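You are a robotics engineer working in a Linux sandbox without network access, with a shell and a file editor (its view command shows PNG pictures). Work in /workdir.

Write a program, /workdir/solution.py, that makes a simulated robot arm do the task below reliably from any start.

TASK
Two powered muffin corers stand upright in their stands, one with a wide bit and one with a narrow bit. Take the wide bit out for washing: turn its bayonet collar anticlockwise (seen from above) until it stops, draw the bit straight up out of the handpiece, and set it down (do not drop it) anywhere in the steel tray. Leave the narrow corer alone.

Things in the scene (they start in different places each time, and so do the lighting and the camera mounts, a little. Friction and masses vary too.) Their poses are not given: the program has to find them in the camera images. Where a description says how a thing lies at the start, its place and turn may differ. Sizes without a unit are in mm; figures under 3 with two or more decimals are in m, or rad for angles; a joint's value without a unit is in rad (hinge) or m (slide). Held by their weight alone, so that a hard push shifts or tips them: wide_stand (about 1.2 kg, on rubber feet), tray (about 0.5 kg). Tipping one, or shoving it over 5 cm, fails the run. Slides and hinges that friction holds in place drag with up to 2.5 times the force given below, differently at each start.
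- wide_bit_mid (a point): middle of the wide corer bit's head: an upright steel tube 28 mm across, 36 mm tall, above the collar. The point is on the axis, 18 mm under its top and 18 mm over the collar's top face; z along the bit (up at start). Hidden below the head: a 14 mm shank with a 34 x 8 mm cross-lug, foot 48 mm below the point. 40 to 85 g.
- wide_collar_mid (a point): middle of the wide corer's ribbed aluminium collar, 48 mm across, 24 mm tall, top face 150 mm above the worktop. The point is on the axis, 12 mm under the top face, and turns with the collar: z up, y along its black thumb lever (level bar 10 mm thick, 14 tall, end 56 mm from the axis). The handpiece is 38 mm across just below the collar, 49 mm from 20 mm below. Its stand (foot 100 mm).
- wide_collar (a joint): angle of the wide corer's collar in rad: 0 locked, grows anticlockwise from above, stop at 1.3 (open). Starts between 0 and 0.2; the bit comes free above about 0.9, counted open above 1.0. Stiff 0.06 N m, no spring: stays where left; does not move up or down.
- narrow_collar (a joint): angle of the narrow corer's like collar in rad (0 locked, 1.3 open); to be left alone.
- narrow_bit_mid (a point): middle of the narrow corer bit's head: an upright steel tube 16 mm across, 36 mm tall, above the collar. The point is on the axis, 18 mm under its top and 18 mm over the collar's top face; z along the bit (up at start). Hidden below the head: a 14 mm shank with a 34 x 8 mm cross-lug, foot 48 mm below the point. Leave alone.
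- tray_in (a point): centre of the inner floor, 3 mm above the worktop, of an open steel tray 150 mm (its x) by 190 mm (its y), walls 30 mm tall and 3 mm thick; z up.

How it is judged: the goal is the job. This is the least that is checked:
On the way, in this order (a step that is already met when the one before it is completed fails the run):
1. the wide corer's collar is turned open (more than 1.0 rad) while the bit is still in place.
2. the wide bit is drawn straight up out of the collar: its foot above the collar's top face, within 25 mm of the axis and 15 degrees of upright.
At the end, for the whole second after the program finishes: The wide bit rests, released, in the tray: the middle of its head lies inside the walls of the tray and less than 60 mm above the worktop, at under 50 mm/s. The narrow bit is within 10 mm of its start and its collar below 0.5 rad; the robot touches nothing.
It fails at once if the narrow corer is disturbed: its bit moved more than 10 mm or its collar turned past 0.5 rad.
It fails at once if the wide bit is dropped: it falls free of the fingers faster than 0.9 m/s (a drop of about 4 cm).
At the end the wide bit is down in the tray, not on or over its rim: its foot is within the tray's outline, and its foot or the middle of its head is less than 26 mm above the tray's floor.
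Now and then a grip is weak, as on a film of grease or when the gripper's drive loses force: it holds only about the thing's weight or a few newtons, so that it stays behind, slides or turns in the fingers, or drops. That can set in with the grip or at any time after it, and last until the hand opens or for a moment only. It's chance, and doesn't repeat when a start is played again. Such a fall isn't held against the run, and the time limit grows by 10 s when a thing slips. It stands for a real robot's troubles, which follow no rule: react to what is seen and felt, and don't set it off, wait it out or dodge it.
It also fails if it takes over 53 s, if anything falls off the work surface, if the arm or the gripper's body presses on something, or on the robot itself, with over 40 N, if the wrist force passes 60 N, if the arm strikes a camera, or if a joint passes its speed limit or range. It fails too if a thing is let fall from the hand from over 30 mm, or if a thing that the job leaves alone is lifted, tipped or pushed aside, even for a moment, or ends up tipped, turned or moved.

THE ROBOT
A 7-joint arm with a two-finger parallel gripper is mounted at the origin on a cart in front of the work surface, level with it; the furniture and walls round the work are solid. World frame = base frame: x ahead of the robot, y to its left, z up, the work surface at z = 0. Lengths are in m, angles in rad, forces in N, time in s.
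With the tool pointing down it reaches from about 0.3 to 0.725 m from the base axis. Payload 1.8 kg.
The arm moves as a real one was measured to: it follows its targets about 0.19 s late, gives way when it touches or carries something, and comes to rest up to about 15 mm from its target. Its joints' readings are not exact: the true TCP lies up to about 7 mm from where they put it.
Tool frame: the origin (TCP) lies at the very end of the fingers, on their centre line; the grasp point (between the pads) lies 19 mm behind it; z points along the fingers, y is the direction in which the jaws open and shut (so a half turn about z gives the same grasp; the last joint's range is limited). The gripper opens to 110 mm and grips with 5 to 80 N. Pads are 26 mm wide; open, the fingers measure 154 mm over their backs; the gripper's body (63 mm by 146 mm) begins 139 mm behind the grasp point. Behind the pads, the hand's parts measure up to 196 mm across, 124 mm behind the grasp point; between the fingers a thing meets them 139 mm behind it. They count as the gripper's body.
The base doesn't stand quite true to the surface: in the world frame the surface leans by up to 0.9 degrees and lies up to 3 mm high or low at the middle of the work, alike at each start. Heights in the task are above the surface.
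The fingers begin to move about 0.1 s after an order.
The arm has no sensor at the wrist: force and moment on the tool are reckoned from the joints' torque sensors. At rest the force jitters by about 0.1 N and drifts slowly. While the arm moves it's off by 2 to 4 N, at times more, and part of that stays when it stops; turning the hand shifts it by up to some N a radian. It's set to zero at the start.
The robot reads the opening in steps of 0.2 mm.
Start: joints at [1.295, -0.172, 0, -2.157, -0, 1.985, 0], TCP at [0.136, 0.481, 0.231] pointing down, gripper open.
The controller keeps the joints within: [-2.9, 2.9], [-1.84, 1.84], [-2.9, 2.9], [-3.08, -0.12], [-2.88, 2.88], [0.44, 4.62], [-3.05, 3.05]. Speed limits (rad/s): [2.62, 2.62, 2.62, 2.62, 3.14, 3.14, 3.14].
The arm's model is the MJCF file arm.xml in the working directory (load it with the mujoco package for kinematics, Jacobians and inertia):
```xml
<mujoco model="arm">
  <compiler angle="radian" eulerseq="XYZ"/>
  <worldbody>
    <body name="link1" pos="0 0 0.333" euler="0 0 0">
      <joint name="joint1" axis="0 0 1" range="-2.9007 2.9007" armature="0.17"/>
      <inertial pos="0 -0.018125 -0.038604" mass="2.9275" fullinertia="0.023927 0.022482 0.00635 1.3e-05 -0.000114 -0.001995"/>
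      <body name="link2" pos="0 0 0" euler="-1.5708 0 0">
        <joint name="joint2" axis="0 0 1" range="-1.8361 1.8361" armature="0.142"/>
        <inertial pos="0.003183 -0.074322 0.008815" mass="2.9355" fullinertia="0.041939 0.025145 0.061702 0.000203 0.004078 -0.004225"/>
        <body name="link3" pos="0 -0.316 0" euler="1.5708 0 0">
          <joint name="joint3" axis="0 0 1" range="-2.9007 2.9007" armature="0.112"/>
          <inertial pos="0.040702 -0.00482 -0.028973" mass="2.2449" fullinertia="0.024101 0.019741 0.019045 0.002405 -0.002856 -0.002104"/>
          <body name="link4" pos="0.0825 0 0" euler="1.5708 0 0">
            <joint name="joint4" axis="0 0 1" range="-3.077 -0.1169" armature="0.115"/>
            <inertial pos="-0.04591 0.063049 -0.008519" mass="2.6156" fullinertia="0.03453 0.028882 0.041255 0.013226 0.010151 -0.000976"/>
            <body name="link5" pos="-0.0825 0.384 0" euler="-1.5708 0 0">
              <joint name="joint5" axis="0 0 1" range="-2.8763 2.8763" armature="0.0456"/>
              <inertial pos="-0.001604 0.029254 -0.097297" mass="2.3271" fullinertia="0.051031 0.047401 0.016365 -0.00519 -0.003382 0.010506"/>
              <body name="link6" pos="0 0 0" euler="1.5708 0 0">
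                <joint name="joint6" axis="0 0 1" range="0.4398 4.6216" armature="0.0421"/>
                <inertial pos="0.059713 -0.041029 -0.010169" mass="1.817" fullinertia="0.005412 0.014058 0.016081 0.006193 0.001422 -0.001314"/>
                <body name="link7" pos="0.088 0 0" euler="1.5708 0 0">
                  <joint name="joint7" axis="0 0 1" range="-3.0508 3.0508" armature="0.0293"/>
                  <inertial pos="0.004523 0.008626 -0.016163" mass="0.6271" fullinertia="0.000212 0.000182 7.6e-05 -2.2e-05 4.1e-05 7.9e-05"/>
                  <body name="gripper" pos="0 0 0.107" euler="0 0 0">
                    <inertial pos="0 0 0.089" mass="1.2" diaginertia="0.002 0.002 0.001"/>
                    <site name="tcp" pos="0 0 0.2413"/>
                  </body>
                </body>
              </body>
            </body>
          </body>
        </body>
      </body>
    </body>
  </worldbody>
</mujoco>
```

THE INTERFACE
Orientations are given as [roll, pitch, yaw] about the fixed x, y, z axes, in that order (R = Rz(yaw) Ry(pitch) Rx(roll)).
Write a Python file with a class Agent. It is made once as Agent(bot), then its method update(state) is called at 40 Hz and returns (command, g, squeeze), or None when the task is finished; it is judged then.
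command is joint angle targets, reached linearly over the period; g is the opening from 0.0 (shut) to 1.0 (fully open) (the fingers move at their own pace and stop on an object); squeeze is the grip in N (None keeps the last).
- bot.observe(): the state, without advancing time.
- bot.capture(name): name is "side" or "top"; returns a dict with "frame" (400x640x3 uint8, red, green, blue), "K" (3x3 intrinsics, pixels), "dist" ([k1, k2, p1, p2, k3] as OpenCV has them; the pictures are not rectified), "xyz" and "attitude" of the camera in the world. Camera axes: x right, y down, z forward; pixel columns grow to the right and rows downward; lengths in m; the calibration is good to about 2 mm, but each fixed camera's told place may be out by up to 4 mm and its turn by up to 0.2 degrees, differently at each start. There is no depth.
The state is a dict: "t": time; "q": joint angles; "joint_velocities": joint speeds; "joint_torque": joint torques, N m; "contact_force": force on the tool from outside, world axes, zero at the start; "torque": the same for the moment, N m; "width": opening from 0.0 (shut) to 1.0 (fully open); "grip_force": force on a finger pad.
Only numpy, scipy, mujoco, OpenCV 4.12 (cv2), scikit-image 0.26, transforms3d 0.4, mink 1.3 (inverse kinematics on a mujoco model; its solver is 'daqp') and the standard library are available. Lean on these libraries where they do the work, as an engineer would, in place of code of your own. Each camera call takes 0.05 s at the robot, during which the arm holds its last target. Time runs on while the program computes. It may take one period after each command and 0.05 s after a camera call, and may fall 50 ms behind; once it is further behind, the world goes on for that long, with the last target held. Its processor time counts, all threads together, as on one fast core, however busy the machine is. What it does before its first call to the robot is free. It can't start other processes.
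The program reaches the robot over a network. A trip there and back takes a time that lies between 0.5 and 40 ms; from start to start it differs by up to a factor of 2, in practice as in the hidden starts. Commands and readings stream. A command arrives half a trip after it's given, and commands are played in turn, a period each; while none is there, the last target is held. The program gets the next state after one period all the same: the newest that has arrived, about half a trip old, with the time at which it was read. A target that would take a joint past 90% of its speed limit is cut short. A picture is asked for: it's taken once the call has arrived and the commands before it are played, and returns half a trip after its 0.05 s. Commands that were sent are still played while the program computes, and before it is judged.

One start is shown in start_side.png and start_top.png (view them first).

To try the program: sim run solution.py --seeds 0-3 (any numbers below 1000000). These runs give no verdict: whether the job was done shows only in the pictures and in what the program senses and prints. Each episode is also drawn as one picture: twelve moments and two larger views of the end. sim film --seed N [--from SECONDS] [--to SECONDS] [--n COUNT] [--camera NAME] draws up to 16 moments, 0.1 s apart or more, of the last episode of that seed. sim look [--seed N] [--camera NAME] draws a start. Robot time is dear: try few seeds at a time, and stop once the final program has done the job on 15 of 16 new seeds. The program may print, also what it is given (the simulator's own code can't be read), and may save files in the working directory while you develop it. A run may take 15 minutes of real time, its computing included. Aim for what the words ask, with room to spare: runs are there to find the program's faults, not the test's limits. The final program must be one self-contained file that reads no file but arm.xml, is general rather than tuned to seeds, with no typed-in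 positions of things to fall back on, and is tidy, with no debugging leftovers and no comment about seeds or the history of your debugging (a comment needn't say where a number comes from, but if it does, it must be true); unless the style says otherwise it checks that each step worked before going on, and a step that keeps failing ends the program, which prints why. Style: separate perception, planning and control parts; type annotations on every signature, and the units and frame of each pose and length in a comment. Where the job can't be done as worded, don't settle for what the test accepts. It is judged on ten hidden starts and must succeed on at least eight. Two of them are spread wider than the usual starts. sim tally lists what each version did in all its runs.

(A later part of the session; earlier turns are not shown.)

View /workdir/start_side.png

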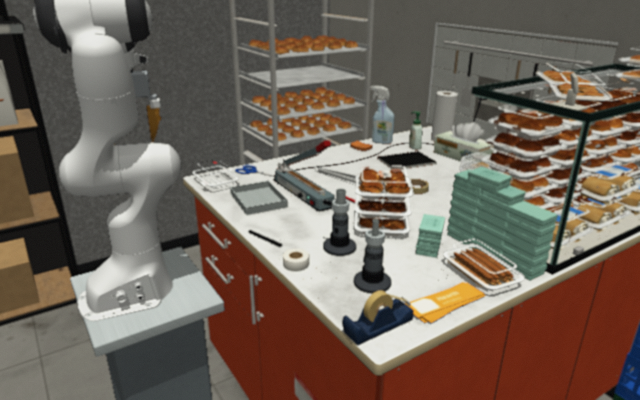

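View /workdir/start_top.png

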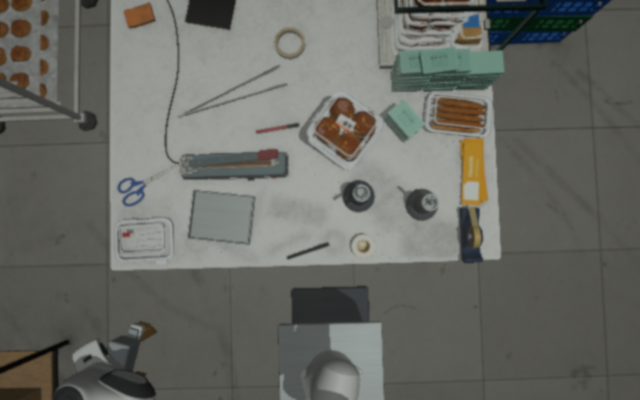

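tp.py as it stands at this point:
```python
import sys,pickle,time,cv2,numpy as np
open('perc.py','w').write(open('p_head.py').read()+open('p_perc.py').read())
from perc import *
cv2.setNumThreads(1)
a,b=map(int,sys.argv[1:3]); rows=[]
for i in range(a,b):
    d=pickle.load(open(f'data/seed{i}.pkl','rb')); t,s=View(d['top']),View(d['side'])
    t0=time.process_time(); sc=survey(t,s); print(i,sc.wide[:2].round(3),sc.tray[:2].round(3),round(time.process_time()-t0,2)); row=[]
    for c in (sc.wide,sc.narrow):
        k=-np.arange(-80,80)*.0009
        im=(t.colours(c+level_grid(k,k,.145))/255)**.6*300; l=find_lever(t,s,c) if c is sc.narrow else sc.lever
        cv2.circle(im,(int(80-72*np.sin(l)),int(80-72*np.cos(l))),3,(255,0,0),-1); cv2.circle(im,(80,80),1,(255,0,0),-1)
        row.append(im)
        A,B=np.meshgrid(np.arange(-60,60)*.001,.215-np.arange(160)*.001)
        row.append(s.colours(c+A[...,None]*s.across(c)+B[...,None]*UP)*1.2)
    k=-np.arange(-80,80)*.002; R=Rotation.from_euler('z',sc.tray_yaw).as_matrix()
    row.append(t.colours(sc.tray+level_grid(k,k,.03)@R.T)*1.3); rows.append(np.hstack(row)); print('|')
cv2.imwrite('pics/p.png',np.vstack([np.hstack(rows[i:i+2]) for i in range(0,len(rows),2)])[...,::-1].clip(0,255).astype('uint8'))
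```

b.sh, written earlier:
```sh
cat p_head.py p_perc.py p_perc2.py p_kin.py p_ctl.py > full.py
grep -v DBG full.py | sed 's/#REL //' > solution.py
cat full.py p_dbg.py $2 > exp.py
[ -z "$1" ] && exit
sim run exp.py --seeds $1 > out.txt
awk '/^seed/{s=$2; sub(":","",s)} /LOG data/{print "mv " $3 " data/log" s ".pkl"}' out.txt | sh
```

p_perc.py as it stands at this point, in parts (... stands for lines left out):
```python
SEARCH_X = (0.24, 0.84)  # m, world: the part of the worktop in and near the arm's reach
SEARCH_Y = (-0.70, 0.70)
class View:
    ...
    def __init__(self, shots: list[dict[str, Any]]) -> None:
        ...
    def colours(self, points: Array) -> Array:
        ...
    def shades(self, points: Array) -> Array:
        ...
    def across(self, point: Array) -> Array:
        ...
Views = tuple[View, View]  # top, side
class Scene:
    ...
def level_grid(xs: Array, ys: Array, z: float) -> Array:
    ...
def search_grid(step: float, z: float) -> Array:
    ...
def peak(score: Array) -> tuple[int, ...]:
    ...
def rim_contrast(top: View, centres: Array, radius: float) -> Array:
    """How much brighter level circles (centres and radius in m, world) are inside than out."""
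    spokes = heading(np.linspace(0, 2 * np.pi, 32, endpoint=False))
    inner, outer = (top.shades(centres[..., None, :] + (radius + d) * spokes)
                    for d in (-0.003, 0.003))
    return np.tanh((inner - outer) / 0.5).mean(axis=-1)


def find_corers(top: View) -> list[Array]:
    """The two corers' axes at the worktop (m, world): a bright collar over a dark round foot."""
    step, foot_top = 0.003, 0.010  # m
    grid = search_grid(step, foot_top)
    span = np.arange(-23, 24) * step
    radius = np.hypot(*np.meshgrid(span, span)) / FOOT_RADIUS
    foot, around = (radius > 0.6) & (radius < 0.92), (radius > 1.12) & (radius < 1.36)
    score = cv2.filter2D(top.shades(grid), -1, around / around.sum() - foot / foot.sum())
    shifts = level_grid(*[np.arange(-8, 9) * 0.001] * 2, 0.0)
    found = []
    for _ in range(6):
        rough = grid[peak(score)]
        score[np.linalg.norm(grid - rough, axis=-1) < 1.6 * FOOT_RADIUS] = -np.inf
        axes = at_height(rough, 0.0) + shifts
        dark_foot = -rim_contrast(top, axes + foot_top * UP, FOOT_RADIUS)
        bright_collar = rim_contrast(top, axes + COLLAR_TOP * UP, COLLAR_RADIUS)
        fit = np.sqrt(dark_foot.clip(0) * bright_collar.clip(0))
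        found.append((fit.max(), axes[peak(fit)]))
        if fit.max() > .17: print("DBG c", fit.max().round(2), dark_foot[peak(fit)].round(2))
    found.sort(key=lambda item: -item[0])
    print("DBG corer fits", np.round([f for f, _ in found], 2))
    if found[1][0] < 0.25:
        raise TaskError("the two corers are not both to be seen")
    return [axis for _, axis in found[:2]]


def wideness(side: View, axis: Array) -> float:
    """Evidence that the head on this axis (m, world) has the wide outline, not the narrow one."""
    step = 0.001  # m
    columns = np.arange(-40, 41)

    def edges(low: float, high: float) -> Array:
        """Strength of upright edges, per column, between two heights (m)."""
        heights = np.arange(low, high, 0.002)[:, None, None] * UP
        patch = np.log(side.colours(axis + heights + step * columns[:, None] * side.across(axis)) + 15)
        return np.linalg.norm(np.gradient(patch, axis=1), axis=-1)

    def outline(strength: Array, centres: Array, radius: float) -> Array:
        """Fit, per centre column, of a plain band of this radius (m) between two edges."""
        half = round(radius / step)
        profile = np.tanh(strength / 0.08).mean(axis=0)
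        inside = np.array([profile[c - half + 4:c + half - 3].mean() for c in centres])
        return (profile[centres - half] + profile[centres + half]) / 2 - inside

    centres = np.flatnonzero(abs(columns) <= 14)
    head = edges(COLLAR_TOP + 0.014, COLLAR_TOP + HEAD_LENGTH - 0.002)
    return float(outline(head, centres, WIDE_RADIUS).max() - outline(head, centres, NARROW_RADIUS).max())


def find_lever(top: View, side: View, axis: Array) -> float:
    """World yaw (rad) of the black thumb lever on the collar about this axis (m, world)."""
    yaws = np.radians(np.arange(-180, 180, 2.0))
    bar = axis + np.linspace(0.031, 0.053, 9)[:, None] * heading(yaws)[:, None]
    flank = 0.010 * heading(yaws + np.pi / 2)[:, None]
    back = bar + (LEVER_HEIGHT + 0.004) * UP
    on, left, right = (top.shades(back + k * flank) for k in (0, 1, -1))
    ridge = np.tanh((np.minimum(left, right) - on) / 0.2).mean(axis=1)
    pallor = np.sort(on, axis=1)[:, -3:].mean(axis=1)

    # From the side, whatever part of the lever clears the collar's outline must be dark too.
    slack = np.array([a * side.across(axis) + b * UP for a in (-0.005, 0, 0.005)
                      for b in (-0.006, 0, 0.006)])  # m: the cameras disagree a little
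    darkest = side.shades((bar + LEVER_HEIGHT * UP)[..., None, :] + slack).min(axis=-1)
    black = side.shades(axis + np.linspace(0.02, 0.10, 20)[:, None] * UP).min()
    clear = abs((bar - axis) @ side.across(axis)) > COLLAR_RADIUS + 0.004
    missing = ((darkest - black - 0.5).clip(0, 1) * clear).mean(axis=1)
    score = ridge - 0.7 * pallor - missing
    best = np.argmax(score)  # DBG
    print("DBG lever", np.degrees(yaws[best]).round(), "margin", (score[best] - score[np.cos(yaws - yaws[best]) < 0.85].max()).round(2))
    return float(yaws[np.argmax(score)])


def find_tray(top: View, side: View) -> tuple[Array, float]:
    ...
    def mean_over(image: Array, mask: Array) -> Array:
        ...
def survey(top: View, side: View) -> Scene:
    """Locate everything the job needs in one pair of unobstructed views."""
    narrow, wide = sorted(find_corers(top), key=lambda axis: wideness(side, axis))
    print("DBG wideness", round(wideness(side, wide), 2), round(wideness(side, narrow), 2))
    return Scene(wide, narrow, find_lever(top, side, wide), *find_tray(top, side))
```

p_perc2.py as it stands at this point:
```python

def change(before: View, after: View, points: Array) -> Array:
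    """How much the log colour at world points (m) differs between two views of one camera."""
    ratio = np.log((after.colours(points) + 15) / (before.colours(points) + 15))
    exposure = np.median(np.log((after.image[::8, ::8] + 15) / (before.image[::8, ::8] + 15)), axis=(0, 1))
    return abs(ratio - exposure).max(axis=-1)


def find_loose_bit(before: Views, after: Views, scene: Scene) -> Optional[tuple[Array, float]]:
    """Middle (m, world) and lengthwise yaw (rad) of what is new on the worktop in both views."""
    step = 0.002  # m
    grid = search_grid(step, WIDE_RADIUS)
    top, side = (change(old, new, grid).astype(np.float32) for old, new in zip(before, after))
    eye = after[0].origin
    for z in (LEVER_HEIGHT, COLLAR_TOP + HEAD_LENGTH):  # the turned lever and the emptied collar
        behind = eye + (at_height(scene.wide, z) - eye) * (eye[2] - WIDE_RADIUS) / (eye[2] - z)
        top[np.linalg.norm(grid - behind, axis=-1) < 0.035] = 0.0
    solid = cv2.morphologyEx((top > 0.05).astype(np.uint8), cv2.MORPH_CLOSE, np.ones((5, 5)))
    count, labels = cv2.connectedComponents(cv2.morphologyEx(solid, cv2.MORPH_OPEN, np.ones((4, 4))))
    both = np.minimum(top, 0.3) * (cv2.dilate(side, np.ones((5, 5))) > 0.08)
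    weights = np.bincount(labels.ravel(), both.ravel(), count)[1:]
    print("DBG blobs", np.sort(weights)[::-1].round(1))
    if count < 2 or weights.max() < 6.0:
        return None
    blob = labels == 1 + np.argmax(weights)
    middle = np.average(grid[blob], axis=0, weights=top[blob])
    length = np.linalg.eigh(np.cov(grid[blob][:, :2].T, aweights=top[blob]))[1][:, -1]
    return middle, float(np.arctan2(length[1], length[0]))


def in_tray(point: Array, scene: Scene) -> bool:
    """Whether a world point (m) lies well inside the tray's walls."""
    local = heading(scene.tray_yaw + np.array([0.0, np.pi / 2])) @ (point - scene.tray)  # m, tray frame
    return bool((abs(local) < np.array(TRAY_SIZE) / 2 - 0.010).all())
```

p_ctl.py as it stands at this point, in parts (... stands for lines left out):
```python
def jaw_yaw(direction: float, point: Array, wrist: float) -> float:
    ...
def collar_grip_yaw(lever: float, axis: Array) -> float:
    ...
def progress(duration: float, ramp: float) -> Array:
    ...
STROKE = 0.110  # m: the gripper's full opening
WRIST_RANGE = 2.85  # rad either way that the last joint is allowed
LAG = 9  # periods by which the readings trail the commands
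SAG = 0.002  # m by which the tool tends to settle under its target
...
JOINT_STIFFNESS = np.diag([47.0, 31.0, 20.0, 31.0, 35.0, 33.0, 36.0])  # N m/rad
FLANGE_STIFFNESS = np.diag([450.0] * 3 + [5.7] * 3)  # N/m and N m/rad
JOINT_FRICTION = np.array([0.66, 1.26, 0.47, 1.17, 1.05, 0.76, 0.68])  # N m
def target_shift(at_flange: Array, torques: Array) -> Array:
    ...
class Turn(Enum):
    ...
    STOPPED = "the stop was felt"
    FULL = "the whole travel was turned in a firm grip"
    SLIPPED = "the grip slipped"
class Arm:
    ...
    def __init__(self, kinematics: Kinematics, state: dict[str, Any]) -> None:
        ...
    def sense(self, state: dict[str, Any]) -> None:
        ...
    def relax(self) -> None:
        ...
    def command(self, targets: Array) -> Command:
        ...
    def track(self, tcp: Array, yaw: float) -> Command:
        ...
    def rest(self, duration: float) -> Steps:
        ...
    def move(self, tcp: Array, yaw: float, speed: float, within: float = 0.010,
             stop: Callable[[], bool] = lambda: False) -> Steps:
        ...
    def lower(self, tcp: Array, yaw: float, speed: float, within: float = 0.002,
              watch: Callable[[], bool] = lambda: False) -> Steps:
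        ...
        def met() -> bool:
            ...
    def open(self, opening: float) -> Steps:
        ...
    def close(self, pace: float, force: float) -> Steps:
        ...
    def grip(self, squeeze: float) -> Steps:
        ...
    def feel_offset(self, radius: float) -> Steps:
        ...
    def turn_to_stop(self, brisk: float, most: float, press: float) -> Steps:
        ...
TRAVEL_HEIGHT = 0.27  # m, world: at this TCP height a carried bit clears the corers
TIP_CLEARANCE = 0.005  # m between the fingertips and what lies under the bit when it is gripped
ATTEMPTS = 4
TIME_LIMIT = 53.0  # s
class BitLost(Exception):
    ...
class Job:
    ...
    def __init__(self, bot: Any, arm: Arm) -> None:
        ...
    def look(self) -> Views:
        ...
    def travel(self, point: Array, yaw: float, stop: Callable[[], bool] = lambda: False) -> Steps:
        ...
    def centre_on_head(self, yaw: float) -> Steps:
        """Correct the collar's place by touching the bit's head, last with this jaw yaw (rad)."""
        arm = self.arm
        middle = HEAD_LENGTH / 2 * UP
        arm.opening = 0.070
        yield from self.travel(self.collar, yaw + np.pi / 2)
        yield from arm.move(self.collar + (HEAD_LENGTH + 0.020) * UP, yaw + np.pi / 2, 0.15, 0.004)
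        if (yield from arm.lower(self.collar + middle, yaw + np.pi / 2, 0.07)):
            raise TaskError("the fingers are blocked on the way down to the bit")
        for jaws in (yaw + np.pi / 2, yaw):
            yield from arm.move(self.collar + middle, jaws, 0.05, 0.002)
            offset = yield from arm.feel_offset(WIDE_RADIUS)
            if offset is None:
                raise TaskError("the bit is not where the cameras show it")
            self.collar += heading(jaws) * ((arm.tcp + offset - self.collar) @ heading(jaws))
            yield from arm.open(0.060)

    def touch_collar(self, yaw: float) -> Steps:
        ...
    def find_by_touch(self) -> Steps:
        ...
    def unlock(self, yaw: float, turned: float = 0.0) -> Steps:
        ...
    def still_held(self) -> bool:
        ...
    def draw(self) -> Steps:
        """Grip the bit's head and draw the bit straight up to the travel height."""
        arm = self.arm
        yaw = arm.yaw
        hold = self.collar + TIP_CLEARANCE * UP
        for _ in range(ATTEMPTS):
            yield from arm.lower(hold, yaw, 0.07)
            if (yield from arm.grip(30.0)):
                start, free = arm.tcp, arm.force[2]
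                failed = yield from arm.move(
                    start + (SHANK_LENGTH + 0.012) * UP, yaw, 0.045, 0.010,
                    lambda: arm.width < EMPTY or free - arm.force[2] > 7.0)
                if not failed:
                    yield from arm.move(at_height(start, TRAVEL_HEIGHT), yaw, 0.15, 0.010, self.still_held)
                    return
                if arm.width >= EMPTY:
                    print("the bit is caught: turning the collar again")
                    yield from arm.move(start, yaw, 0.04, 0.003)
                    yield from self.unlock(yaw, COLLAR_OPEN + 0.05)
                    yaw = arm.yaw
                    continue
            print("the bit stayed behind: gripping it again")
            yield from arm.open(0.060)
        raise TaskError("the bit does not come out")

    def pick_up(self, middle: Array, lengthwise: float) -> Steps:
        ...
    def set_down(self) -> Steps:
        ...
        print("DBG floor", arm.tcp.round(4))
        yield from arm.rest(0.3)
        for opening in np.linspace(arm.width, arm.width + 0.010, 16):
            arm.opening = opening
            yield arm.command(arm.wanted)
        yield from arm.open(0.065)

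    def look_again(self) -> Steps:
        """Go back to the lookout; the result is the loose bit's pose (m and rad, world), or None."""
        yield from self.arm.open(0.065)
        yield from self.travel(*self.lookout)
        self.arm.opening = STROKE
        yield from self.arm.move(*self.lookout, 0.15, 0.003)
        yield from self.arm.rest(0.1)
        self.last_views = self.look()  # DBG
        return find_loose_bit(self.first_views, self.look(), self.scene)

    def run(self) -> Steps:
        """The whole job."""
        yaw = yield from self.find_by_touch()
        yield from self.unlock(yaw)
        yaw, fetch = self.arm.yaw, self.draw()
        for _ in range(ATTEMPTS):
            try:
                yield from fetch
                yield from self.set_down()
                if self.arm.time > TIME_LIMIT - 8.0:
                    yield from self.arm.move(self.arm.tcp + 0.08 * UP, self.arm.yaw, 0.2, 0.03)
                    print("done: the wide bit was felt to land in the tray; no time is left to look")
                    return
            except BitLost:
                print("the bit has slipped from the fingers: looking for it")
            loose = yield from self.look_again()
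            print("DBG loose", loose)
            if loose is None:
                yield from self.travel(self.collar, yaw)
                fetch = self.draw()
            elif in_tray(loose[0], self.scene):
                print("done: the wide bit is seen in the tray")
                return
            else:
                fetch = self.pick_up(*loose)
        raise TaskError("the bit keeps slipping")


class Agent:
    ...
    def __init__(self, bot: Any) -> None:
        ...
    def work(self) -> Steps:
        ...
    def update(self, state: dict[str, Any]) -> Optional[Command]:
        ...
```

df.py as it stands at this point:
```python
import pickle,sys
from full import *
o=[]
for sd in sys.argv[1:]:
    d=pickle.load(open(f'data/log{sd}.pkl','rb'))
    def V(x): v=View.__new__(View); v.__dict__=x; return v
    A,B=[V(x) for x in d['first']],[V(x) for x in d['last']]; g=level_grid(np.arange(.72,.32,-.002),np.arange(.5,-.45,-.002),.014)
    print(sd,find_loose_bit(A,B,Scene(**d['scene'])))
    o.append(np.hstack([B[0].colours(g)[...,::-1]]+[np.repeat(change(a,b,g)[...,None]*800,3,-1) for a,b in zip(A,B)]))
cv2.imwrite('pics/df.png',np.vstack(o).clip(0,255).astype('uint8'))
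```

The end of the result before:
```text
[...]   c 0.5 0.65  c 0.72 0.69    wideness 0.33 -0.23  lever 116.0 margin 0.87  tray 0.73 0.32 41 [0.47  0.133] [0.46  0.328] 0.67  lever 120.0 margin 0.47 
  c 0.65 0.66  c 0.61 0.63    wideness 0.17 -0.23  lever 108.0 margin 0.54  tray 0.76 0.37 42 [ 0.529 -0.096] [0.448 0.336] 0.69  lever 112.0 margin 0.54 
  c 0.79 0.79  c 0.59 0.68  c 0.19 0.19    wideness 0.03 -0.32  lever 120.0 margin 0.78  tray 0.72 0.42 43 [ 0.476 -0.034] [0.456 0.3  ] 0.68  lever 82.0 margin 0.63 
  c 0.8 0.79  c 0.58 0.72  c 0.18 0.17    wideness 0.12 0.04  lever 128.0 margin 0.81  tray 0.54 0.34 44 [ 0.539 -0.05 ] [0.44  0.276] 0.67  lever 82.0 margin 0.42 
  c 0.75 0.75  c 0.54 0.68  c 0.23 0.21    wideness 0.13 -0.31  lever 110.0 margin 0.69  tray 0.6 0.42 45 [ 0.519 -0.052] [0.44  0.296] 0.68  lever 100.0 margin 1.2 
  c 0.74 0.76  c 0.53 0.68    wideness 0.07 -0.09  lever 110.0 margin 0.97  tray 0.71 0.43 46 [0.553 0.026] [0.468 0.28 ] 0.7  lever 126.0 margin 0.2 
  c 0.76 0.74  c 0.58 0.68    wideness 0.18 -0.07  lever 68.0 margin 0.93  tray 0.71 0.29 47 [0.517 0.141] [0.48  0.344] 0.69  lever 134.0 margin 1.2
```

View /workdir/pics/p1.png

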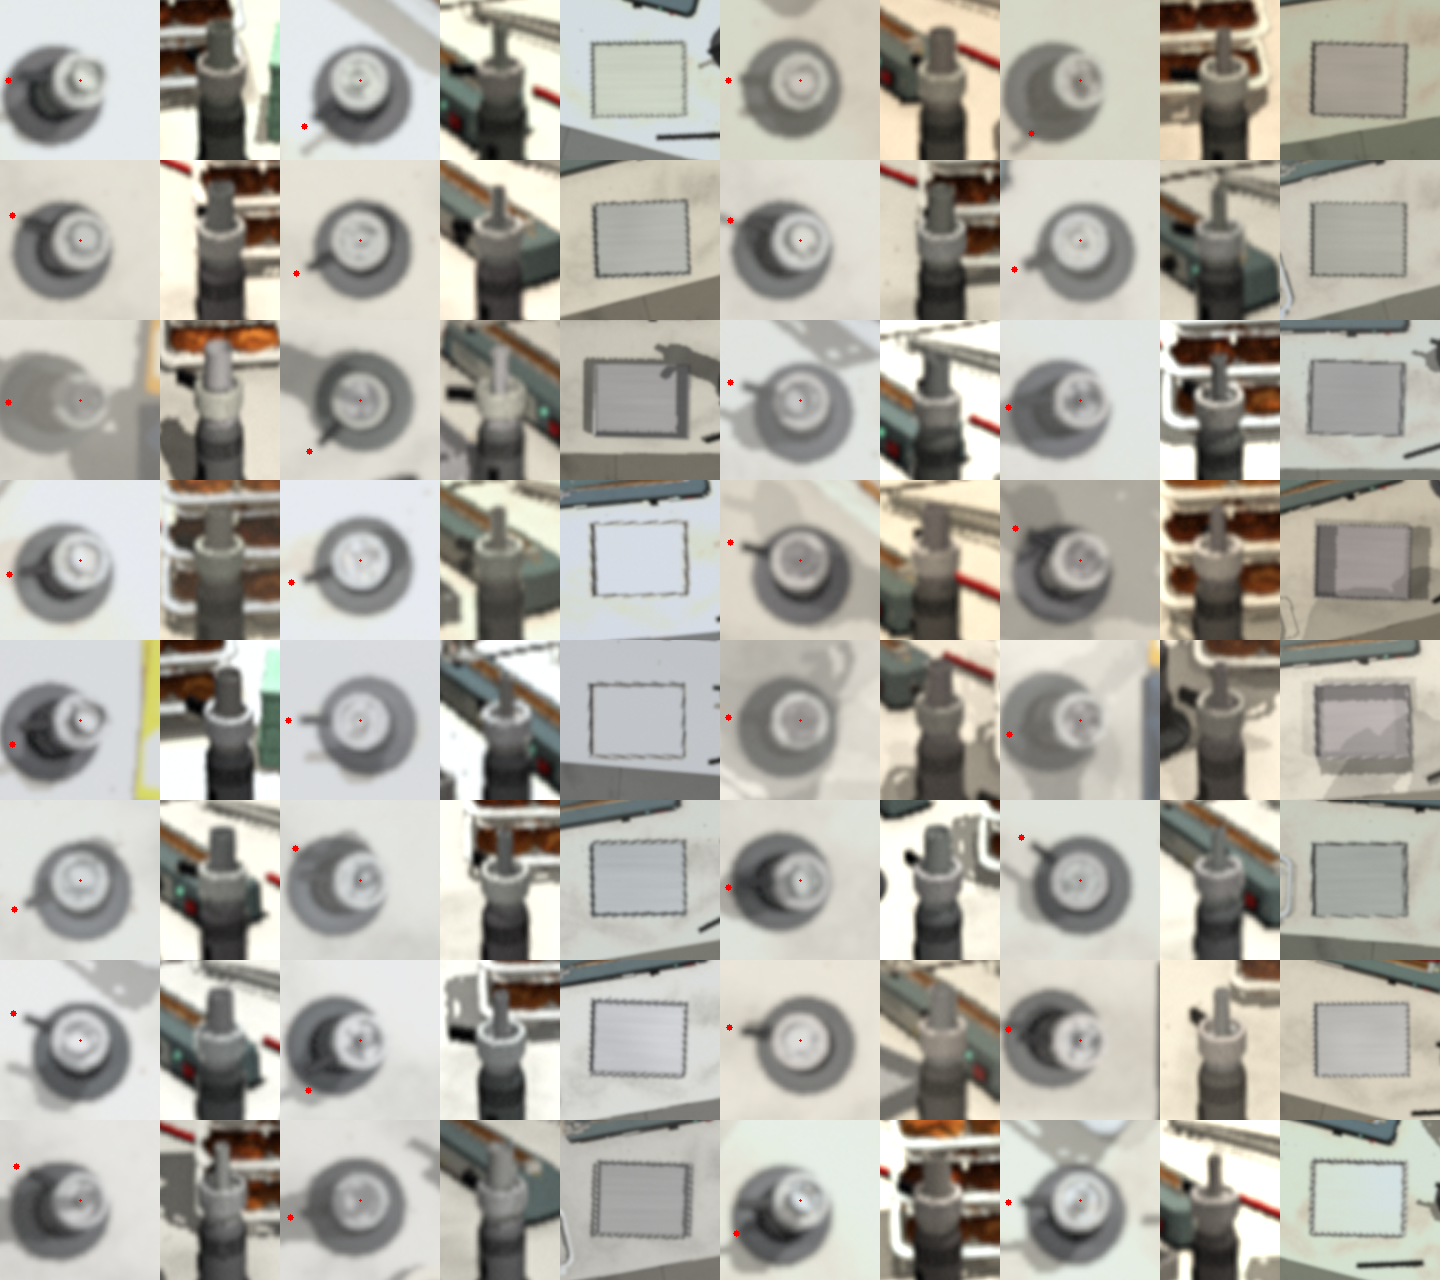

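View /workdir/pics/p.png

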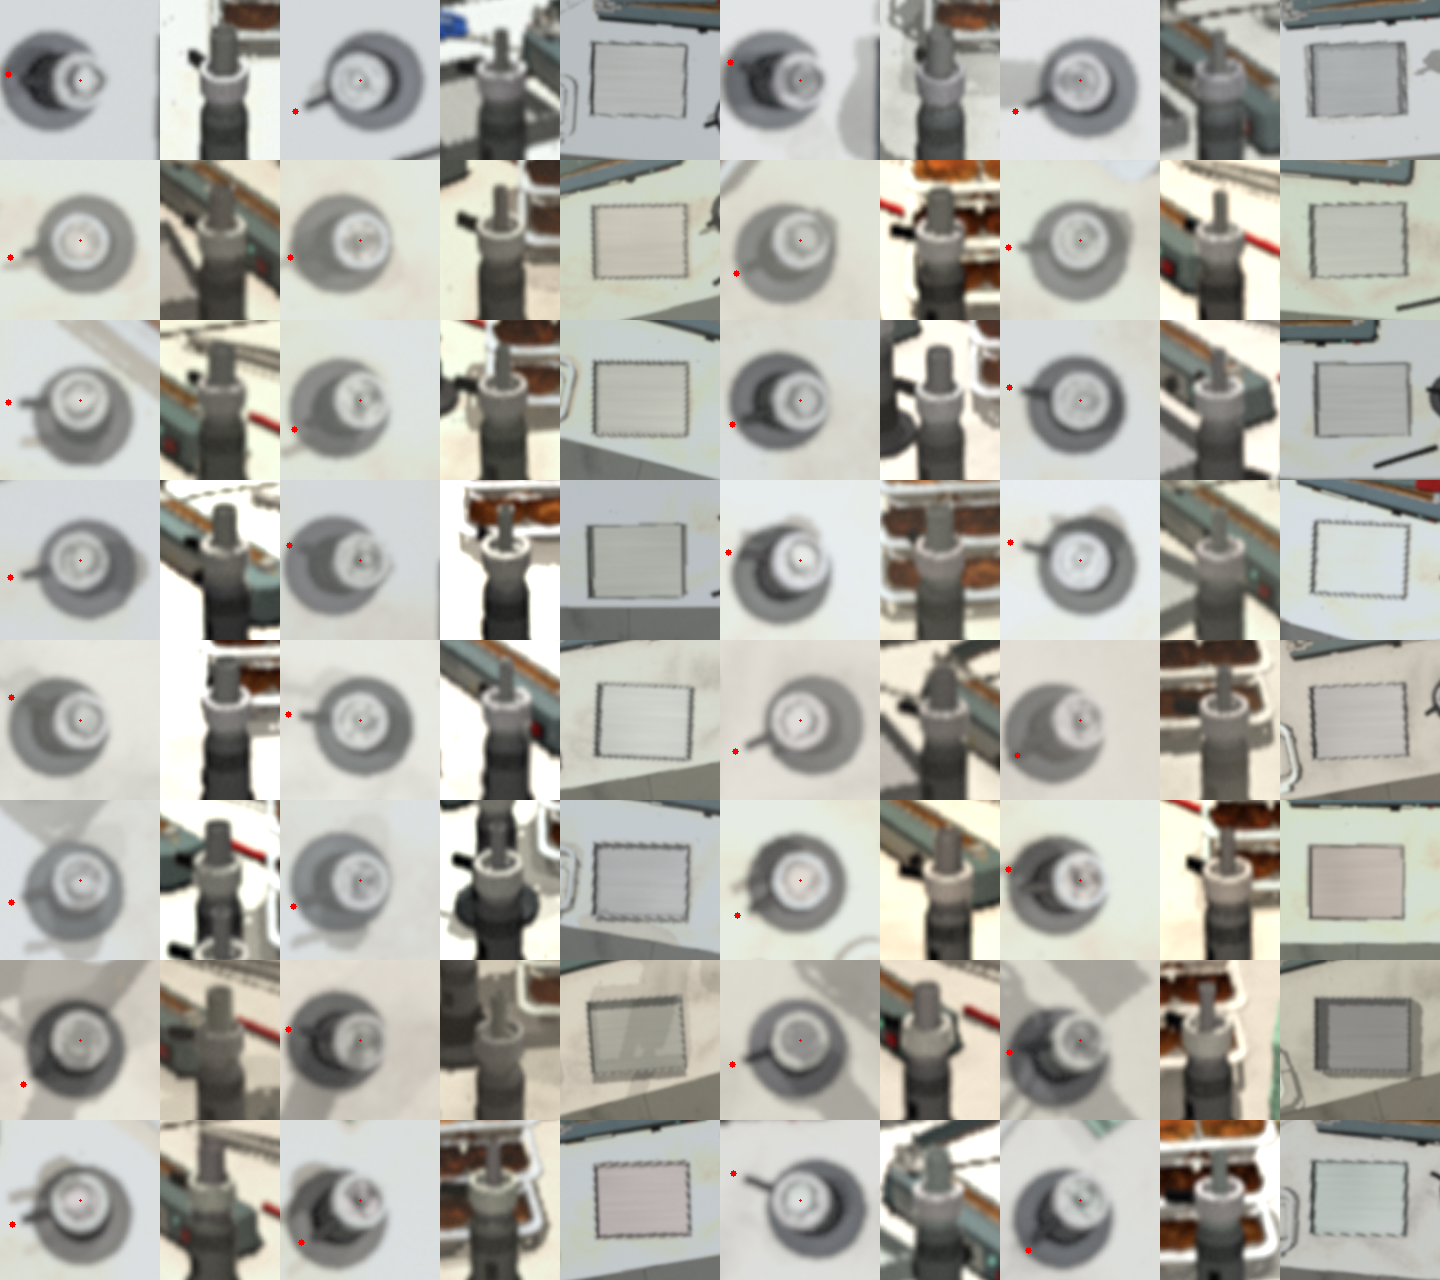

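```bash
cd /workdir; cat > lab.py <<'E'
import pickle,io,contextlib
from perc import *
o=[]
for i in range(48):
    d=pickle.load(open(f'data/seed{i}.pkl','rb')); t,s=View(d['top']),View(d['side'])
    with contextlib.redirect_stdout(io.StringIO()): n,w=sorted(find_corers(t),key=lambda a:wideness(s,a))
    o.append((n,w) if i==30 else (w,n))
np.save('data/lab.npy',o)
E
python lab.py; cat > w.py <<'E'
import pickle,itertools
from perc import *
lab=np.load('data/lab.npy'); PP=[]; offs=[]
for i in range(48):
    s=View(pickle.load(open(f'data/seed{i}.pkl','rb'))['side'])
    for ax in lab[i]:
        col=np.arange(-45,46); H=np.arange(.05,.2,.001)
        p=np.log(s.colours(ax+H[:,None,None]*UP+.001*col[:,None]*s.across(ax))+15)
        e=np.tanh(np.linalg.norm(np.gradient(p,axis=1),axis=-1)/.2)[((H>.055)&(H<.10))|((H>.128)&(H<.15))].mean(0)
        c=np.arange(45-14,45+15); c=c[np.argmax(e[c-25]+e[c+25]+e[c-24]+e[c+24])]; offs.append(c-45); PP.append(p[:,c-30:c+31])
PP=np.array(PP); print(np.reshape(offs,(-1,2)).T)
im=(np.exp(PP[:,:75:-1])-15)*1.3
cv2.imwrite('pics/w.png',cv2.resize(np.vstack([np.hstack(im[k+j:k+32:2]) for j in (0,1) for k in (0,32,64)])[...,::-1].clip(0,255).astype('uint8'),None,fx=1.6,fy=1.6))
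G=np.linalg.norm(np.gradient(PP,axis=2),axis=-1); R=[]
for lo,hi,sc,nr,wr,k in itertools.product([.146,.15,.156,.164],[.176,.184],[.02,.04,.08,.16],[(7,9),(6,10)],[(14,15),(13,16)],[.5,1]):
    pr=np.tanh(G[:,(H>lo)&(H<hi)]/sc).mean(1); a=abs(np.arange(-30,31))
    w=(k*pr[:,(a>=wr[0])&(a<=wr[1])].mean(1)-pr[:,(a>=nr[0])&(a<=nr[1])].mean(1)).reshape(-1,2); df=w[:,0]-w[:,1]
    R.append((df.mean()/df.std(),df.min(),df.mean(),w[:,0].min(),w[:,1].max(),str((lo,hi,sc,nr,wr,k))))
R.sort(reverse=True)
for r in R[:8]+R[len(R)//2:][:1]+R[-1:]: print(np.round(r[:5],2),r[5])
E
python w.py
```

View /workdir/pics/w.png

```text
[[ -5  11  -4   1   2   0   1  -4   5  -7  -4   2  -3  -2  10   0   1   2
    1   1  -1  -2  -1  -5   9   0   3  -3  -1   2   2  -3   4   0   1   1
    2   0   7   0   7   3  -2   8   0 -13  -8  -2]
 [ -3   8  -4   0   5  -2   0  -5   5  -9  -1   5  -4  -2   3   1   1   4
   -1   1  -1  -1  -1  -2   7   1   5  -1   1   2   2  -6   2   2   1   0
    3  -1   6   0   7   4  -2   8  -1 -12  -6   0]]
[3.03 0.15 0.67 0.06 0.03] (0.15, 0.184, 0.08, (7, 9), (13, 16), 1)
[3.02 0.16 0.63 0.06 0.05] (0.15, 0.184, 0.08, (6, 10), (13, 16), 1)
[3.02 0.13 0.69 0.03 0.04] (0.15, 0.184, 0.08, (7, 9), (14, 15), 1)
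[3.01 0.14 0.54 0.01 0.03] (0.15, 0.184, 0.04, (6, 10), (13, 16), 1)
[3.01 0.13 0.6  0.05 0.07] (0.146, 0.184, 0.08, (6, 10), (13, 16), 1)
[3.   0.11 0.64 0.04 0.05] (0.146, 0.184, 0.08, (7, 9), (13, 16), 1)
[2.99 0.15 0.65 0.03 0.06] (0.15, 0.184, 0.08, (6, 10), (14, 15), 1)
[2.99 0.09 0.66 0.03 0.06] (0.146, 0.184, 0.08, (7, 9), (14, 15), 1)
[ 2.56  0.06  0.45 -0.27 -0.11] (0.15, 0.184, 0.16, (7, 9), (13, 16), 0.5)
[ 1.91  0.06  0.43 -0.04  0.06] (0.164, 0.176, 0.02, (7, 9), (14, 15), 1)
```

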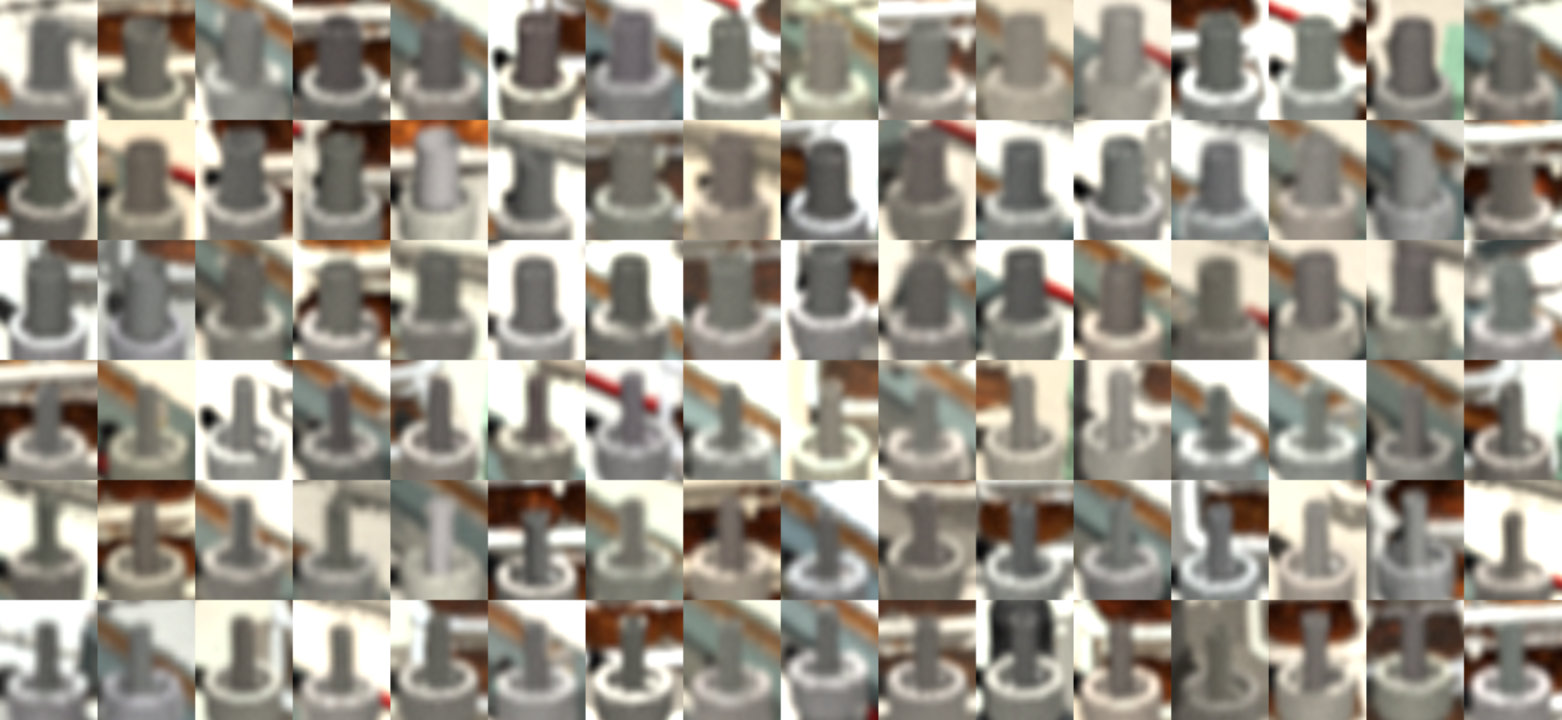

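```bash
cd /workdir; python - <<'E'
def rep(a,b):
    global s
    assert s.count(a)==1,(s.count(a),a); s=s.replace(a,b)
s=open('p_perc.py').read()
rep('''def find_corers(top: View) -> list[Array]:
    """The two corers' axes at the worktop (m, world): a bright collar over a dark round foot."""''','''def upright_edges(side: View, axis: Array, heights: Array, columns: Array) -> Array:
    """Change of log colour from column to column, in the plane through an axis (m, world) that
    faces the camera; heights and columns are in m from the axis' foot."""
    points = axis + heights[:, None, None] * UP + columns[:, None] * side.across(axis)
    return np.linalg.norm(np.gradient(np.log(side.colours(points) + 15), axis=1), axis=-1)


def side_axis(side: View, axis: Array) -> tuple[Array, float]:
    """Where the side camera has a corer's axis (m, world), and how well its outline fits (0..1)."""
    columns = np.arange(-45, 46) * 0.001  # m
    heights = np.r_[0.055:0.100:0.001, COLLAR_TOP - 0.022:COLLAR_TOP:0.001]  # handpiece and collar
    profile = np.tanh(upright_edges(side, axis, heights, columns) / 0.1).mean(axis=0)
    shifts = columns[abs(columns) < 0.019]
    radii = abs(columns - shifts[:, None])
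    fits = [profile[abs(r - COLLAR_RADIUS - 0.0005) < 0.001].mean() - profile[r < 0.018].mean()
            for r in radii]
    return axis + shifts[np.argmax(fits)] * side.across(axis), float(max(fits))


def find_corers(top: View, side: View) -> list[Array]:
    """The two corers' axes at the worktop (m, world): a bright collar over a dark round foot."""''')
a=s.index('        found.append((fit.max()'); b=s.index('    found.sort')
s=s[:a]+'''        axis = axes[peak(fit)]
        found.append((fit.max() + side_axis(side, axis)[1], axis))
'''+s[b:]
rep("found[1][0] < 0.25","found[1][0] < 0.35")
a=s.index('    step = 0.001  # m\n    columns'); b=s.index('\n\ndef find_lever')
s=s[:a]+'''    columns = np.arange(-20, 21) * 0.001  # m
    heights = COLLAR_TOP + np.arange(0.001, HEAD_LENGTH - 0.002, 0.001)
    profile = np.tanh(upright_edges(side, side_axis(side, axis)[0], heights, columns) / 0.08).mean(axis=0)
    wide, narrow = (profile[abs(abs(columns) - radius - 0.0005) < 0.002].mean()
                    for radius in (WIDE_RADIUS, NARROW_RADIUS))
    return float(wide - narrow)
'''+s[b:]
rep("for a in (-0.005, 0, 0.005)","for a in (-0.003, 0, 0.003)")
rep('''    darkest = side.shades((bar + LEVER_HEIGHT * UP)[..., None, :] + slack)''','''    middle = bar - axis + at_height(side_axis(side, axis)[0], LEVER_HEIGHT)
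    darkest = side.shades(middle[..., None, :] + slack)''')
rep("find_corers(top), key","find_corers(top, side), key")
rep("    return Scene(wide, narrow,","    agreed = 0.6 * wide + 0.4 * side_axis(side, wide)[0]  # the cameras' errors partly cancel\n    return Scene(agreed, narrow,")
open('p_perc.py','w').write(s)

s=open('p_perc2.py').read()
a=s.index('def find_loose_bit'); b=s.index('def in_tray')
s=s[:a]+s[b:]+'''
def find_loose_bit(before: Views, after: Views, scene: Scene,
                   placed: bool) -> Optional[tuple[Array, float]]:
    """Middle (m, world) and lengthwise yaw (rad, world) of what is new on the worktop in both
    views, or None. If the bit has just been placed, what is new in the tray comes first."""
    grid = search_grid(0.002, 1.3 * WIDE_RADIUS)  # the two views part on shadows at this height
    top, side = (change(old, new, grid).astype(np.float32) for old, new in zip(before, after))
    eye = after[0].origin
    for z, radius in ((0.010, FOOT_RADIUS + 0.006), (LEVER_HEIGHT, 0.068)):  # the corer has changed
        behind = eye + (at_height(scene.wide, z) - eye) * (eye[2] - grid[0, 0, 2]) / (eye[2] - z)
        top[np.linalg.norm(grid - behind, axis=-1) < radius] = 0.0
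    solid = cv2.morphologyEx((top > 0.05).astype(np.uint8), cv2.MORPH_CLOSE, np.ones((5, 5)))
    count, labels = cv2.connectedComponents(cv2.morphologyEx(solid, cv2.MORPH_OPEN, np.ones((4, 4))))
    both = np.minimum(top, 0.15) * np.where(cv2.dilate(side, np.ones((3, 3))) > 0.08, 1.0, 0.1)
    found = []
    for blob in (labels == label for label in range(1, count)):
        weight, middle = both[blob].sum(), np.average(grid[blob], axis=0, weights=both[blob])
        if weight > 4.0:
            length = np.linalg.eigh(np.cov(grid[blob][:, :2].T, aweights=both[blob]))[1][:, -1]
            rank = (placed and in_tray(middle, scene), weight)
            found.append((rank, middle, float(np.arctan2(length[1], length[0]))))
    print("DBG blobs", [(round(float(f[0][1])), f[1][:2].round(3).tolist()) for f in found])
    return max(found, key=lambda item: item[0])[1:] if found else None

'''
open('p_perc2.py','w').write(s)
s=open('p_ctl.py').read()
rep("arm.opening = 0.070","arm.opening = 0.074")
rep("            yield from arm.open(0.060)\n\n    def touch","            yield from arm.open(0.066)\n\n    def touch")
rep("def look_again(self)","def look_again(self, placed: bool)")
rep("self.look(), self.scene)","self.look(), self.scene, placed)")
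rep("            try:\n                yield from fetch","            placed = True\n            try:\n                yield from fetch")
rep("            except BitLost:\n","            except BitLost:\n                placed = False\n")
rep("self.look_again()","self.look_again(placed)")
open('p_ctl.py','w').write(s)
E
sed -i "s/Scene(\*\*d\['scene'\]))/Scene(**d['scene']),False)/" df.py
python tp.py 0 48 | tr '\n|' ' \n' | sed 's/DBG//g;s/tray.*\] .*\] [0-9.]*//' ; sh b.sh 1,20,30,44; grep -v -e fits -e Scene -e ' move' out.txt
```

```text
 corer fits [1.28 1.19 0.33 0.22 0.21 0.21]  wideness 0.28 -0.16  lever 64.0 margin 0.95    lever 116.0 margin 0.96 
  corer fits [1.47 1.11 0.32 0.29 0.15 0.02]  wideness 0.49 -0.18  lever 120.0 margin 0.8    lever 86.0 margin 1.08 
  corer fits [1.45 1.32 0.37 0.27 0.19 0.04]  wideness 0.29 -0.24  lever 72.0 margin 0.6    lever 80.0 margin 1.29 
  corer fits [1.45 1.14 0.41 0.35 0.28 0.2 ]  wideness 0.46 -0.21  lever 98.0 margin 0.78    lever 76.0 margin 1.3 
  corer fits [1.44 1.14 0.23 0.22 0.16 0.06]  wideness 0.39 -0.29  lever 76.0 margin 0.95    lever 96.0 margin 0.75 
  corer fits [1.33 1.24 0.31 0.2  0.2  0.13]  wideness 0.33 -0.62  lever 68.0 margin 1.01    lever 94.0 margin 0.84 
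  corer fits [1.38 1.29 0.28 0.2  0.18 0.18]  wideness 0.2 -0.12  lever 84.0 margin 0.78    lever 90.0 margin 1.19 
  corer fits [1.43 1.39 0.37 0.25 0.18 0.04]  wideness 0.33 -0.38  lever 80.0 margin 1.05    lever 94.0 margin 1.39 
  corer fits [1.46 1.27 0.34 0.21 0.14 0.07]  wideness 0.21 -0.31  lever 108.0 margin 0.86    lever 64.0 margin 0.86 
  corer fits [1.49 1.26 0.21 0.21 0.19 0.03]  wideness 0.38 -0.15  lever 118.0 margin 0.4    lever 136.0 margin 0.6 
  corer fits [1.28 1.16 0.37 0.35 0.21 0.12]  wideness 0.37 -0.54  lever 80.0 margin 0.86    lever 88.0 margin 0.53 
  corer fits [1.46 1.2  0.45 0.31 0.24 0.05]  wideness 0.29 -0.23  lever 66.0 margin 0.84    lever 84.0 margin 1.17 
  corer fits [1.38 1.15 0.26 0.21 0.19 0.06]  wideness 0.42 -0.04  lever 92.0 margin 0.82    lever 70.0 margin 0.94 
  corer fits [1.47 1.37 0.35 0.21 0.19 0.15]  wideness 0.51 -0.19  lever 82.0 margin 0.96    lever 54.0 margin 1.17 
  corer fits [1.42 0.9  0.28 0.27 0.2  0.19]  wideness 0.24 -0.11  lever 80.0 margin 0.14    lever 104.0 margin 0.68 
  corer fits [1.24 1.03 0.31 0.16 0.13 0.07]  wideness 0.22 -0.45  lever 76.0 margin 0.77    lever 84.0 margin 0.15 
  corer fits [1.37 1.16 0.28 0.21 0.2  0.04]  wideness 0.39 -0.42  lever 90.0 margin 0.67    lever 130.0 margin 0.59 
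  corer fits [1.4  1.15 0.25 0.19 0.15 0.04]  wideness 0.37 -0.33  lever 90.0 margin 0.79    lever 138.0 margin 0.23 
  corer fits [1.35 1.33 0.25 0.23 0.2  0.08]  wideness 0.47 -0.13  lever 70.0 margin 1.75    lever 118.0 margin 1.06 
  corer fits [1.34 1.19 0.24 0.23 0.21 0.17]  wideness 0.4 -0.57  lever 74.0 margin 1.34    lever 114.0 margin 0.81 
  corer fits [1.25 0.88 0.36 0.14 0.14 0.12]  wideness 0.04 -0.33  lever 92.0 margin 0.03    lever 136.0 margin 1.0 
  corer fits [1.18 1.17 0.32 0.27 0.21 0.14]  wideness 0.06 -0.51  lever 76.0 margin 0.8    lever 96.0 margin 0.43 
  corer fits [1.37 1.2  0.34 0.27 0.19 0.15]  wideness 0.42 -0.23  lever 102.0 margin 0.82    lever 108.0 margin 1.01 
  corer fits [1.33 1.16 0.31 0.29 0.26 0.19]  wideness 0.46 -0.11  lever 76.0 margin 0.71    lever 64.0 margin 1.46 
  corer fits [1.29 1.01 0.4  0.2  0.19 0.05]  wideness 0.28 -0.16  lever 110.0 margin 1.07    lever 90.0 margin 1.1 
  corer fits [1.38 1.15 0.3  0.23 0.19 0.04]  wideness 0.25 -0.08  lever 88.0 margin 0.34    lever 102.0 margin 0.11 
  corer fits [1.29 1.16 0.35 0.32 0.19 0.18]  wideness 0.25 -0.29  lever 114.0 margin 0.74    lever 64.0 margin 1.02 
  corer fits [1.47 1.28 0.26 0.19 0.17 0.04]  wideness 0.4 0.0  lever 94.0 margin 1.12    lever 54.0 margin 1.15 
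  corer fits [1.32 1.22 0.34 0.24 0.19 0.17]  wideness 0.37 -0.36  lever 68.0 margin 0.95    lever 134.0 margin 0.61 
  corer fits [1.41 1.28 0.34 0.22 0.2  0.08]  wideness 0.29 -0.46  lever 80.0 margin 1.04    lever 82.0 margin 0.79 
  corer fits [1.35 1.19 0.27 0.19 0.18 0.04]  wideness 0.04 -0.08  lever 104.0 margin 1.38    lever 62.0 margin 0.8 
  corer fits [1.32 1.17 0.4  0.25 0.2  0.07]  wideness 0.3 -0.73  lever 118.0 margin 1.27    lever 92.0 margin 0.75 
  corer fits [1.4  1.17 0.31 0.14 0.14 0.04]  wideness 0.47 -0.51  lever 86.0 margin 0.69    lever 116.0 margin 0.96 
  corer fits [1.3  1.13 0.43 0.18 0.14 0.07]  wideness 0.15 0.02  lever 76.0 margin 1.25    lever 116.0 margin 0.84 
  corer fits [1.38 1.33 0.21 0.17 0.17 0.03]  wideness 0.29 -0.31  lever 104.0 margin 0.83    lever 104.0 margin 0.58 
  corer fits [1.22 1.22 0.34 0.21 0.2  0.03]  wideness 0.44 -0.75  lever 118.0 margin 0.89    lever 96.0 margin 1.0 
  corer fits [1.32 1.28 0.3  0.2  0.18 0.11]  wideness 0.39 -0.24  lever 92.0 margin 1.03    lever 114.0 margin 0.52 
  corer fits [1.48 1.31 0.28 0.23 0.13 0.06]  wideness 0.4 -0.22  lever 110.0 margin 1.02    lever 80.0 margin 1.07 
  corer fits [1.2  1.2  0.38 0.28 0.17 0.16]  wideness 0.08 -0.34  lever 104.0 margin 0.81    lever 78.0 margin 0.95 
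  corer fits [1.47 1.3  0.21 0.19 0.19 0.05]  wideness 0.54 -0.14  lever 84.0 margin 0.82    lever 76.0 margin 0.89 
  corer fits [1.48 1.19 0.28 0.2  0.19 0.13]  wideness 0.36 -0.25  lever 72.0 margin 1.01    lever 86.0 margin 0.98 
  corer fits [1.35 1.26 0.29 0.23 0.15 0.03]  wideness 0.34 -0.21  lever 116.0 margin 0.87    lever 120.0 margin 0.47 
  corer fits [1.22 1.07 0.21 0.2  0.18 0.04]  wideness 0.44 -0.09  lever 108.0 margin 0.54    lever 112.0 margin 0.54 
  corer fits [1.4  1.23 0.26 0.19 0.12 0.02]  wideness 0.3 -0.31  lever 120.0 margin 0.97    lever 82.0 margin 0.4 
  corer fits [1.42 1.26 0.29 0.28 0.27 0.22]  wideness 0.23 -0.1  lever 128.0 margin 0.81    lever 82.0 margin 0.42 
  corer fits [1.42 1.2  0.42 0.29 0.27 0.03]  wideness 0.41 -0.2  lever 110.0 margin 1.12    lever 98.0 margin 1.47 
  corer fits [1.21 1.2  0.25 0.24 0.1  0.06]  wideness 0.51 -0.33  lever 108.0 margin 0.97    lever 126.0 margin 0.2 
  corer fits [1.36 1.19 0.32 0.23 0.18 0.04]  wideness 0.3 -0.15  lever 68.0 margin 0.93    lever 134.0 margin 1.21 
 seed 1: ran (48.58 s, 0.78 s of it while the program computed)
  peaks (forces smoothed over 0.04 s; joint_speed as a share of its limit): {'wrist_N': 21.33, 'joint_speed': 0.56}
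  printed:
    0.0 wideness 0.49 -0.19
    0.0 lever 122.0 margin 0.76
    0.0 tray 0.68 0.33
    7.6 feel 6.7 1.53 0.87
    11.0 feel 8.3 2.05 1.32
    13.1 collar [ 495.1 -304.1  151.7] [-4.2 -9.2  1.7]
    14.1 gauge 0.0268579185520362
    16.3 grip 44.3 45.0 [ 494.4 -302.2  128.8]
    18.9 turn Turn.STOPPED 1.25 0.22 1.0
    19.5 collar turned by 1.27 rad: the stop was felt
    21.7 grip 25.2 30.0 [ 495.3 -304.7  157.4]
    22.1 the bit is caught: turning the collar again
    24.5 grip 44.3 45.0 [ 493.5 -304.3  129.1]
    25.4 turn Turn.STOPPED 0.01 0.42 0.9
    26.0 collar turned by 1.07 rad: the stop was felt
    28.2 grip 25.2 30.0 [ 495.2 -304.9  157.3]
    28.7 the bit is caught: turning the collar again
    31.1 grip 44.3 45.0 [ 493.5 -304.3  129. ]
    31.9 turn Turn.STOPPED 0.01 0.39 0.8
    32.5 collar turned by 1.07 rad: the stop was felt
    34.8 grip 25.0 20.7 [ 495.1 -304.9  157.3]
    41.9 floor [0.4758 0.1626 0.0386]
    46.8 blobs [(6, [0.441, -0.27]), (25, [0.476, 0.175])]
    46.8 loose (array([0.47550474, 0.17512298, 0.0182    ]), 1.2155621106961132)
    46.8 done: the wide bit is seen in the tray
    46.8 LOG data/run888160113.pkl
seed 20: ran (36.57 s, 0.77 s of it while the program computed)
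  peaks (forces smoothed over 0.04 s; joint_speed as a share of its limit): {'wrist_N': 20.29, 'joint_speed': 0.56}
  printed:
    0.0 wideness 0.03 -0.32
    0.0 lever 94.0 margin 0.04
    0.0 tray 0.58 0.3
    8.1 feel 0.7 -1.24 5.28
    12.0 feel 2.4 2.47 1.33
    13.9 collar [ 486.8 -327.4  151.8] [-2.9  1.4  1.8]
    14.8 gauge 0.026479638009049775
    17.5 grip 44.3 45.0 [ 486.8 -325.4  129.1]
    20.0 turn Turn.STOPPED 1.2 0.29 1.2
    20.5 collar turned by 1.22 rad: the stop was felt
    22.8 grip 25.2 30.0 [ 487.4 -327.6  157.3]
    30.1 floor [0.436  0.2463 0.038 ]
    34.8 blobs [(80, [0.444, 0.273]), (14, [0.516, -0.188]), (37, [0.56, -0.158])]
    34.8 loose (array([0.44436916, 0.27297398, 0.0182    ]), 1.1275430134808448)
    34.8 done: the wide bit is seen in the tray
    34.8 LOG data/run506308713.pkl
seed 30: ran (35.69 s, 0.78 s of it while the program computed)
  peaks (forces smoothed over 0.04 s; joint_speed as a share of its limit): {'wrist_N': 20.0, 'joint_speed': 0.57}
  printed:
    0.0 wideness 0.03 -0.08
    0.0 lever 104.0 margin 1.37
    0.0 tray 0.64 0.31
    7.3 feel 1.9 1.33 0.82
    11.2 feel 1.2 -2.0 2.16
    13.2 collar [474.5 -39.7 150.4] [ 0.8 -1.3  0.4]
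    14.2 gauge 0.027236199095022628
    17.1 grip 44.3 45.0 [473.9 -39.8 127.7]
    19.5 turn Turn.STOPPED 1.19 0.17 1.3
    20.1 collar turned by 1.22 rad: the stop was felt
    22.3 grip 25.2 30.0 [475.3 -39.5 156. ]
    29.3 floor [0.4641 0.3136 0.038 ]
    33.9 blobs [(11, [0.432, 0.051]), (56, [0.455, 0.328])]
    33.9 loose (array([0.45537755, 0.32831885, 0.0182    ]), 1.6078513736697055)
    33.9 done: the wide bit is seen in the tray
    33.9 LOG data/run174481219.pkl
seed 44: ran (34.46 s, 0.78 s of it while the program computed)
  peaks (forces smoothed over 0.04 s; joint_speed as a share of its limit): {'wrist_N': 21.33, 'joint_speed': 0.56}
  printed:
    0.0 wideness 0.21 -0.09
    0.0 lever 128.0 margin 0.76
    0.0 tray 0.54 0.34
    7.5 feel 1.4 1.41 1.08
    11.0 feel 7.1 1.83 1.29
    13.1 collar [533.  -55.2 151.9] [-5.7 -5.4  1.9]
    13.9 gauge 0.02666877828054299
    16.2 grip 44.3 45.0 [531.8 -53.8 129. ]
    18.4 turn Turn.STOPPED 1.15 0.24 1.1
    19.0 collar turned by 1.17 rad: the stop was felt
    21.3 grip 25.2 30.0 [533.7 -55.6 157.4]
    28.1 floor [0.4402 0.2741 0.0437]
    32.6 blobs [(42, [0.436, 0.284]), (23, [0.414, -0.015])]
    32.6 loose (array([0.43608074, 0.28374951, 0.0182    ]), -3.109197016841662)
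    32.6 done: the wide bit is seen in the tray
    32.6 LOG data/run825895000.pkl
seed 1 drawn, picture: /workdir/pics/film_60_1.png
seed 20 drawn, picture: /workdir/pics/film_60_20.png
seed 30 drawn, picture: /workdir/pics/film_60_30.png
seed 44 drawn, picture: /workdir/pics/film_60_44.png
4 run
```

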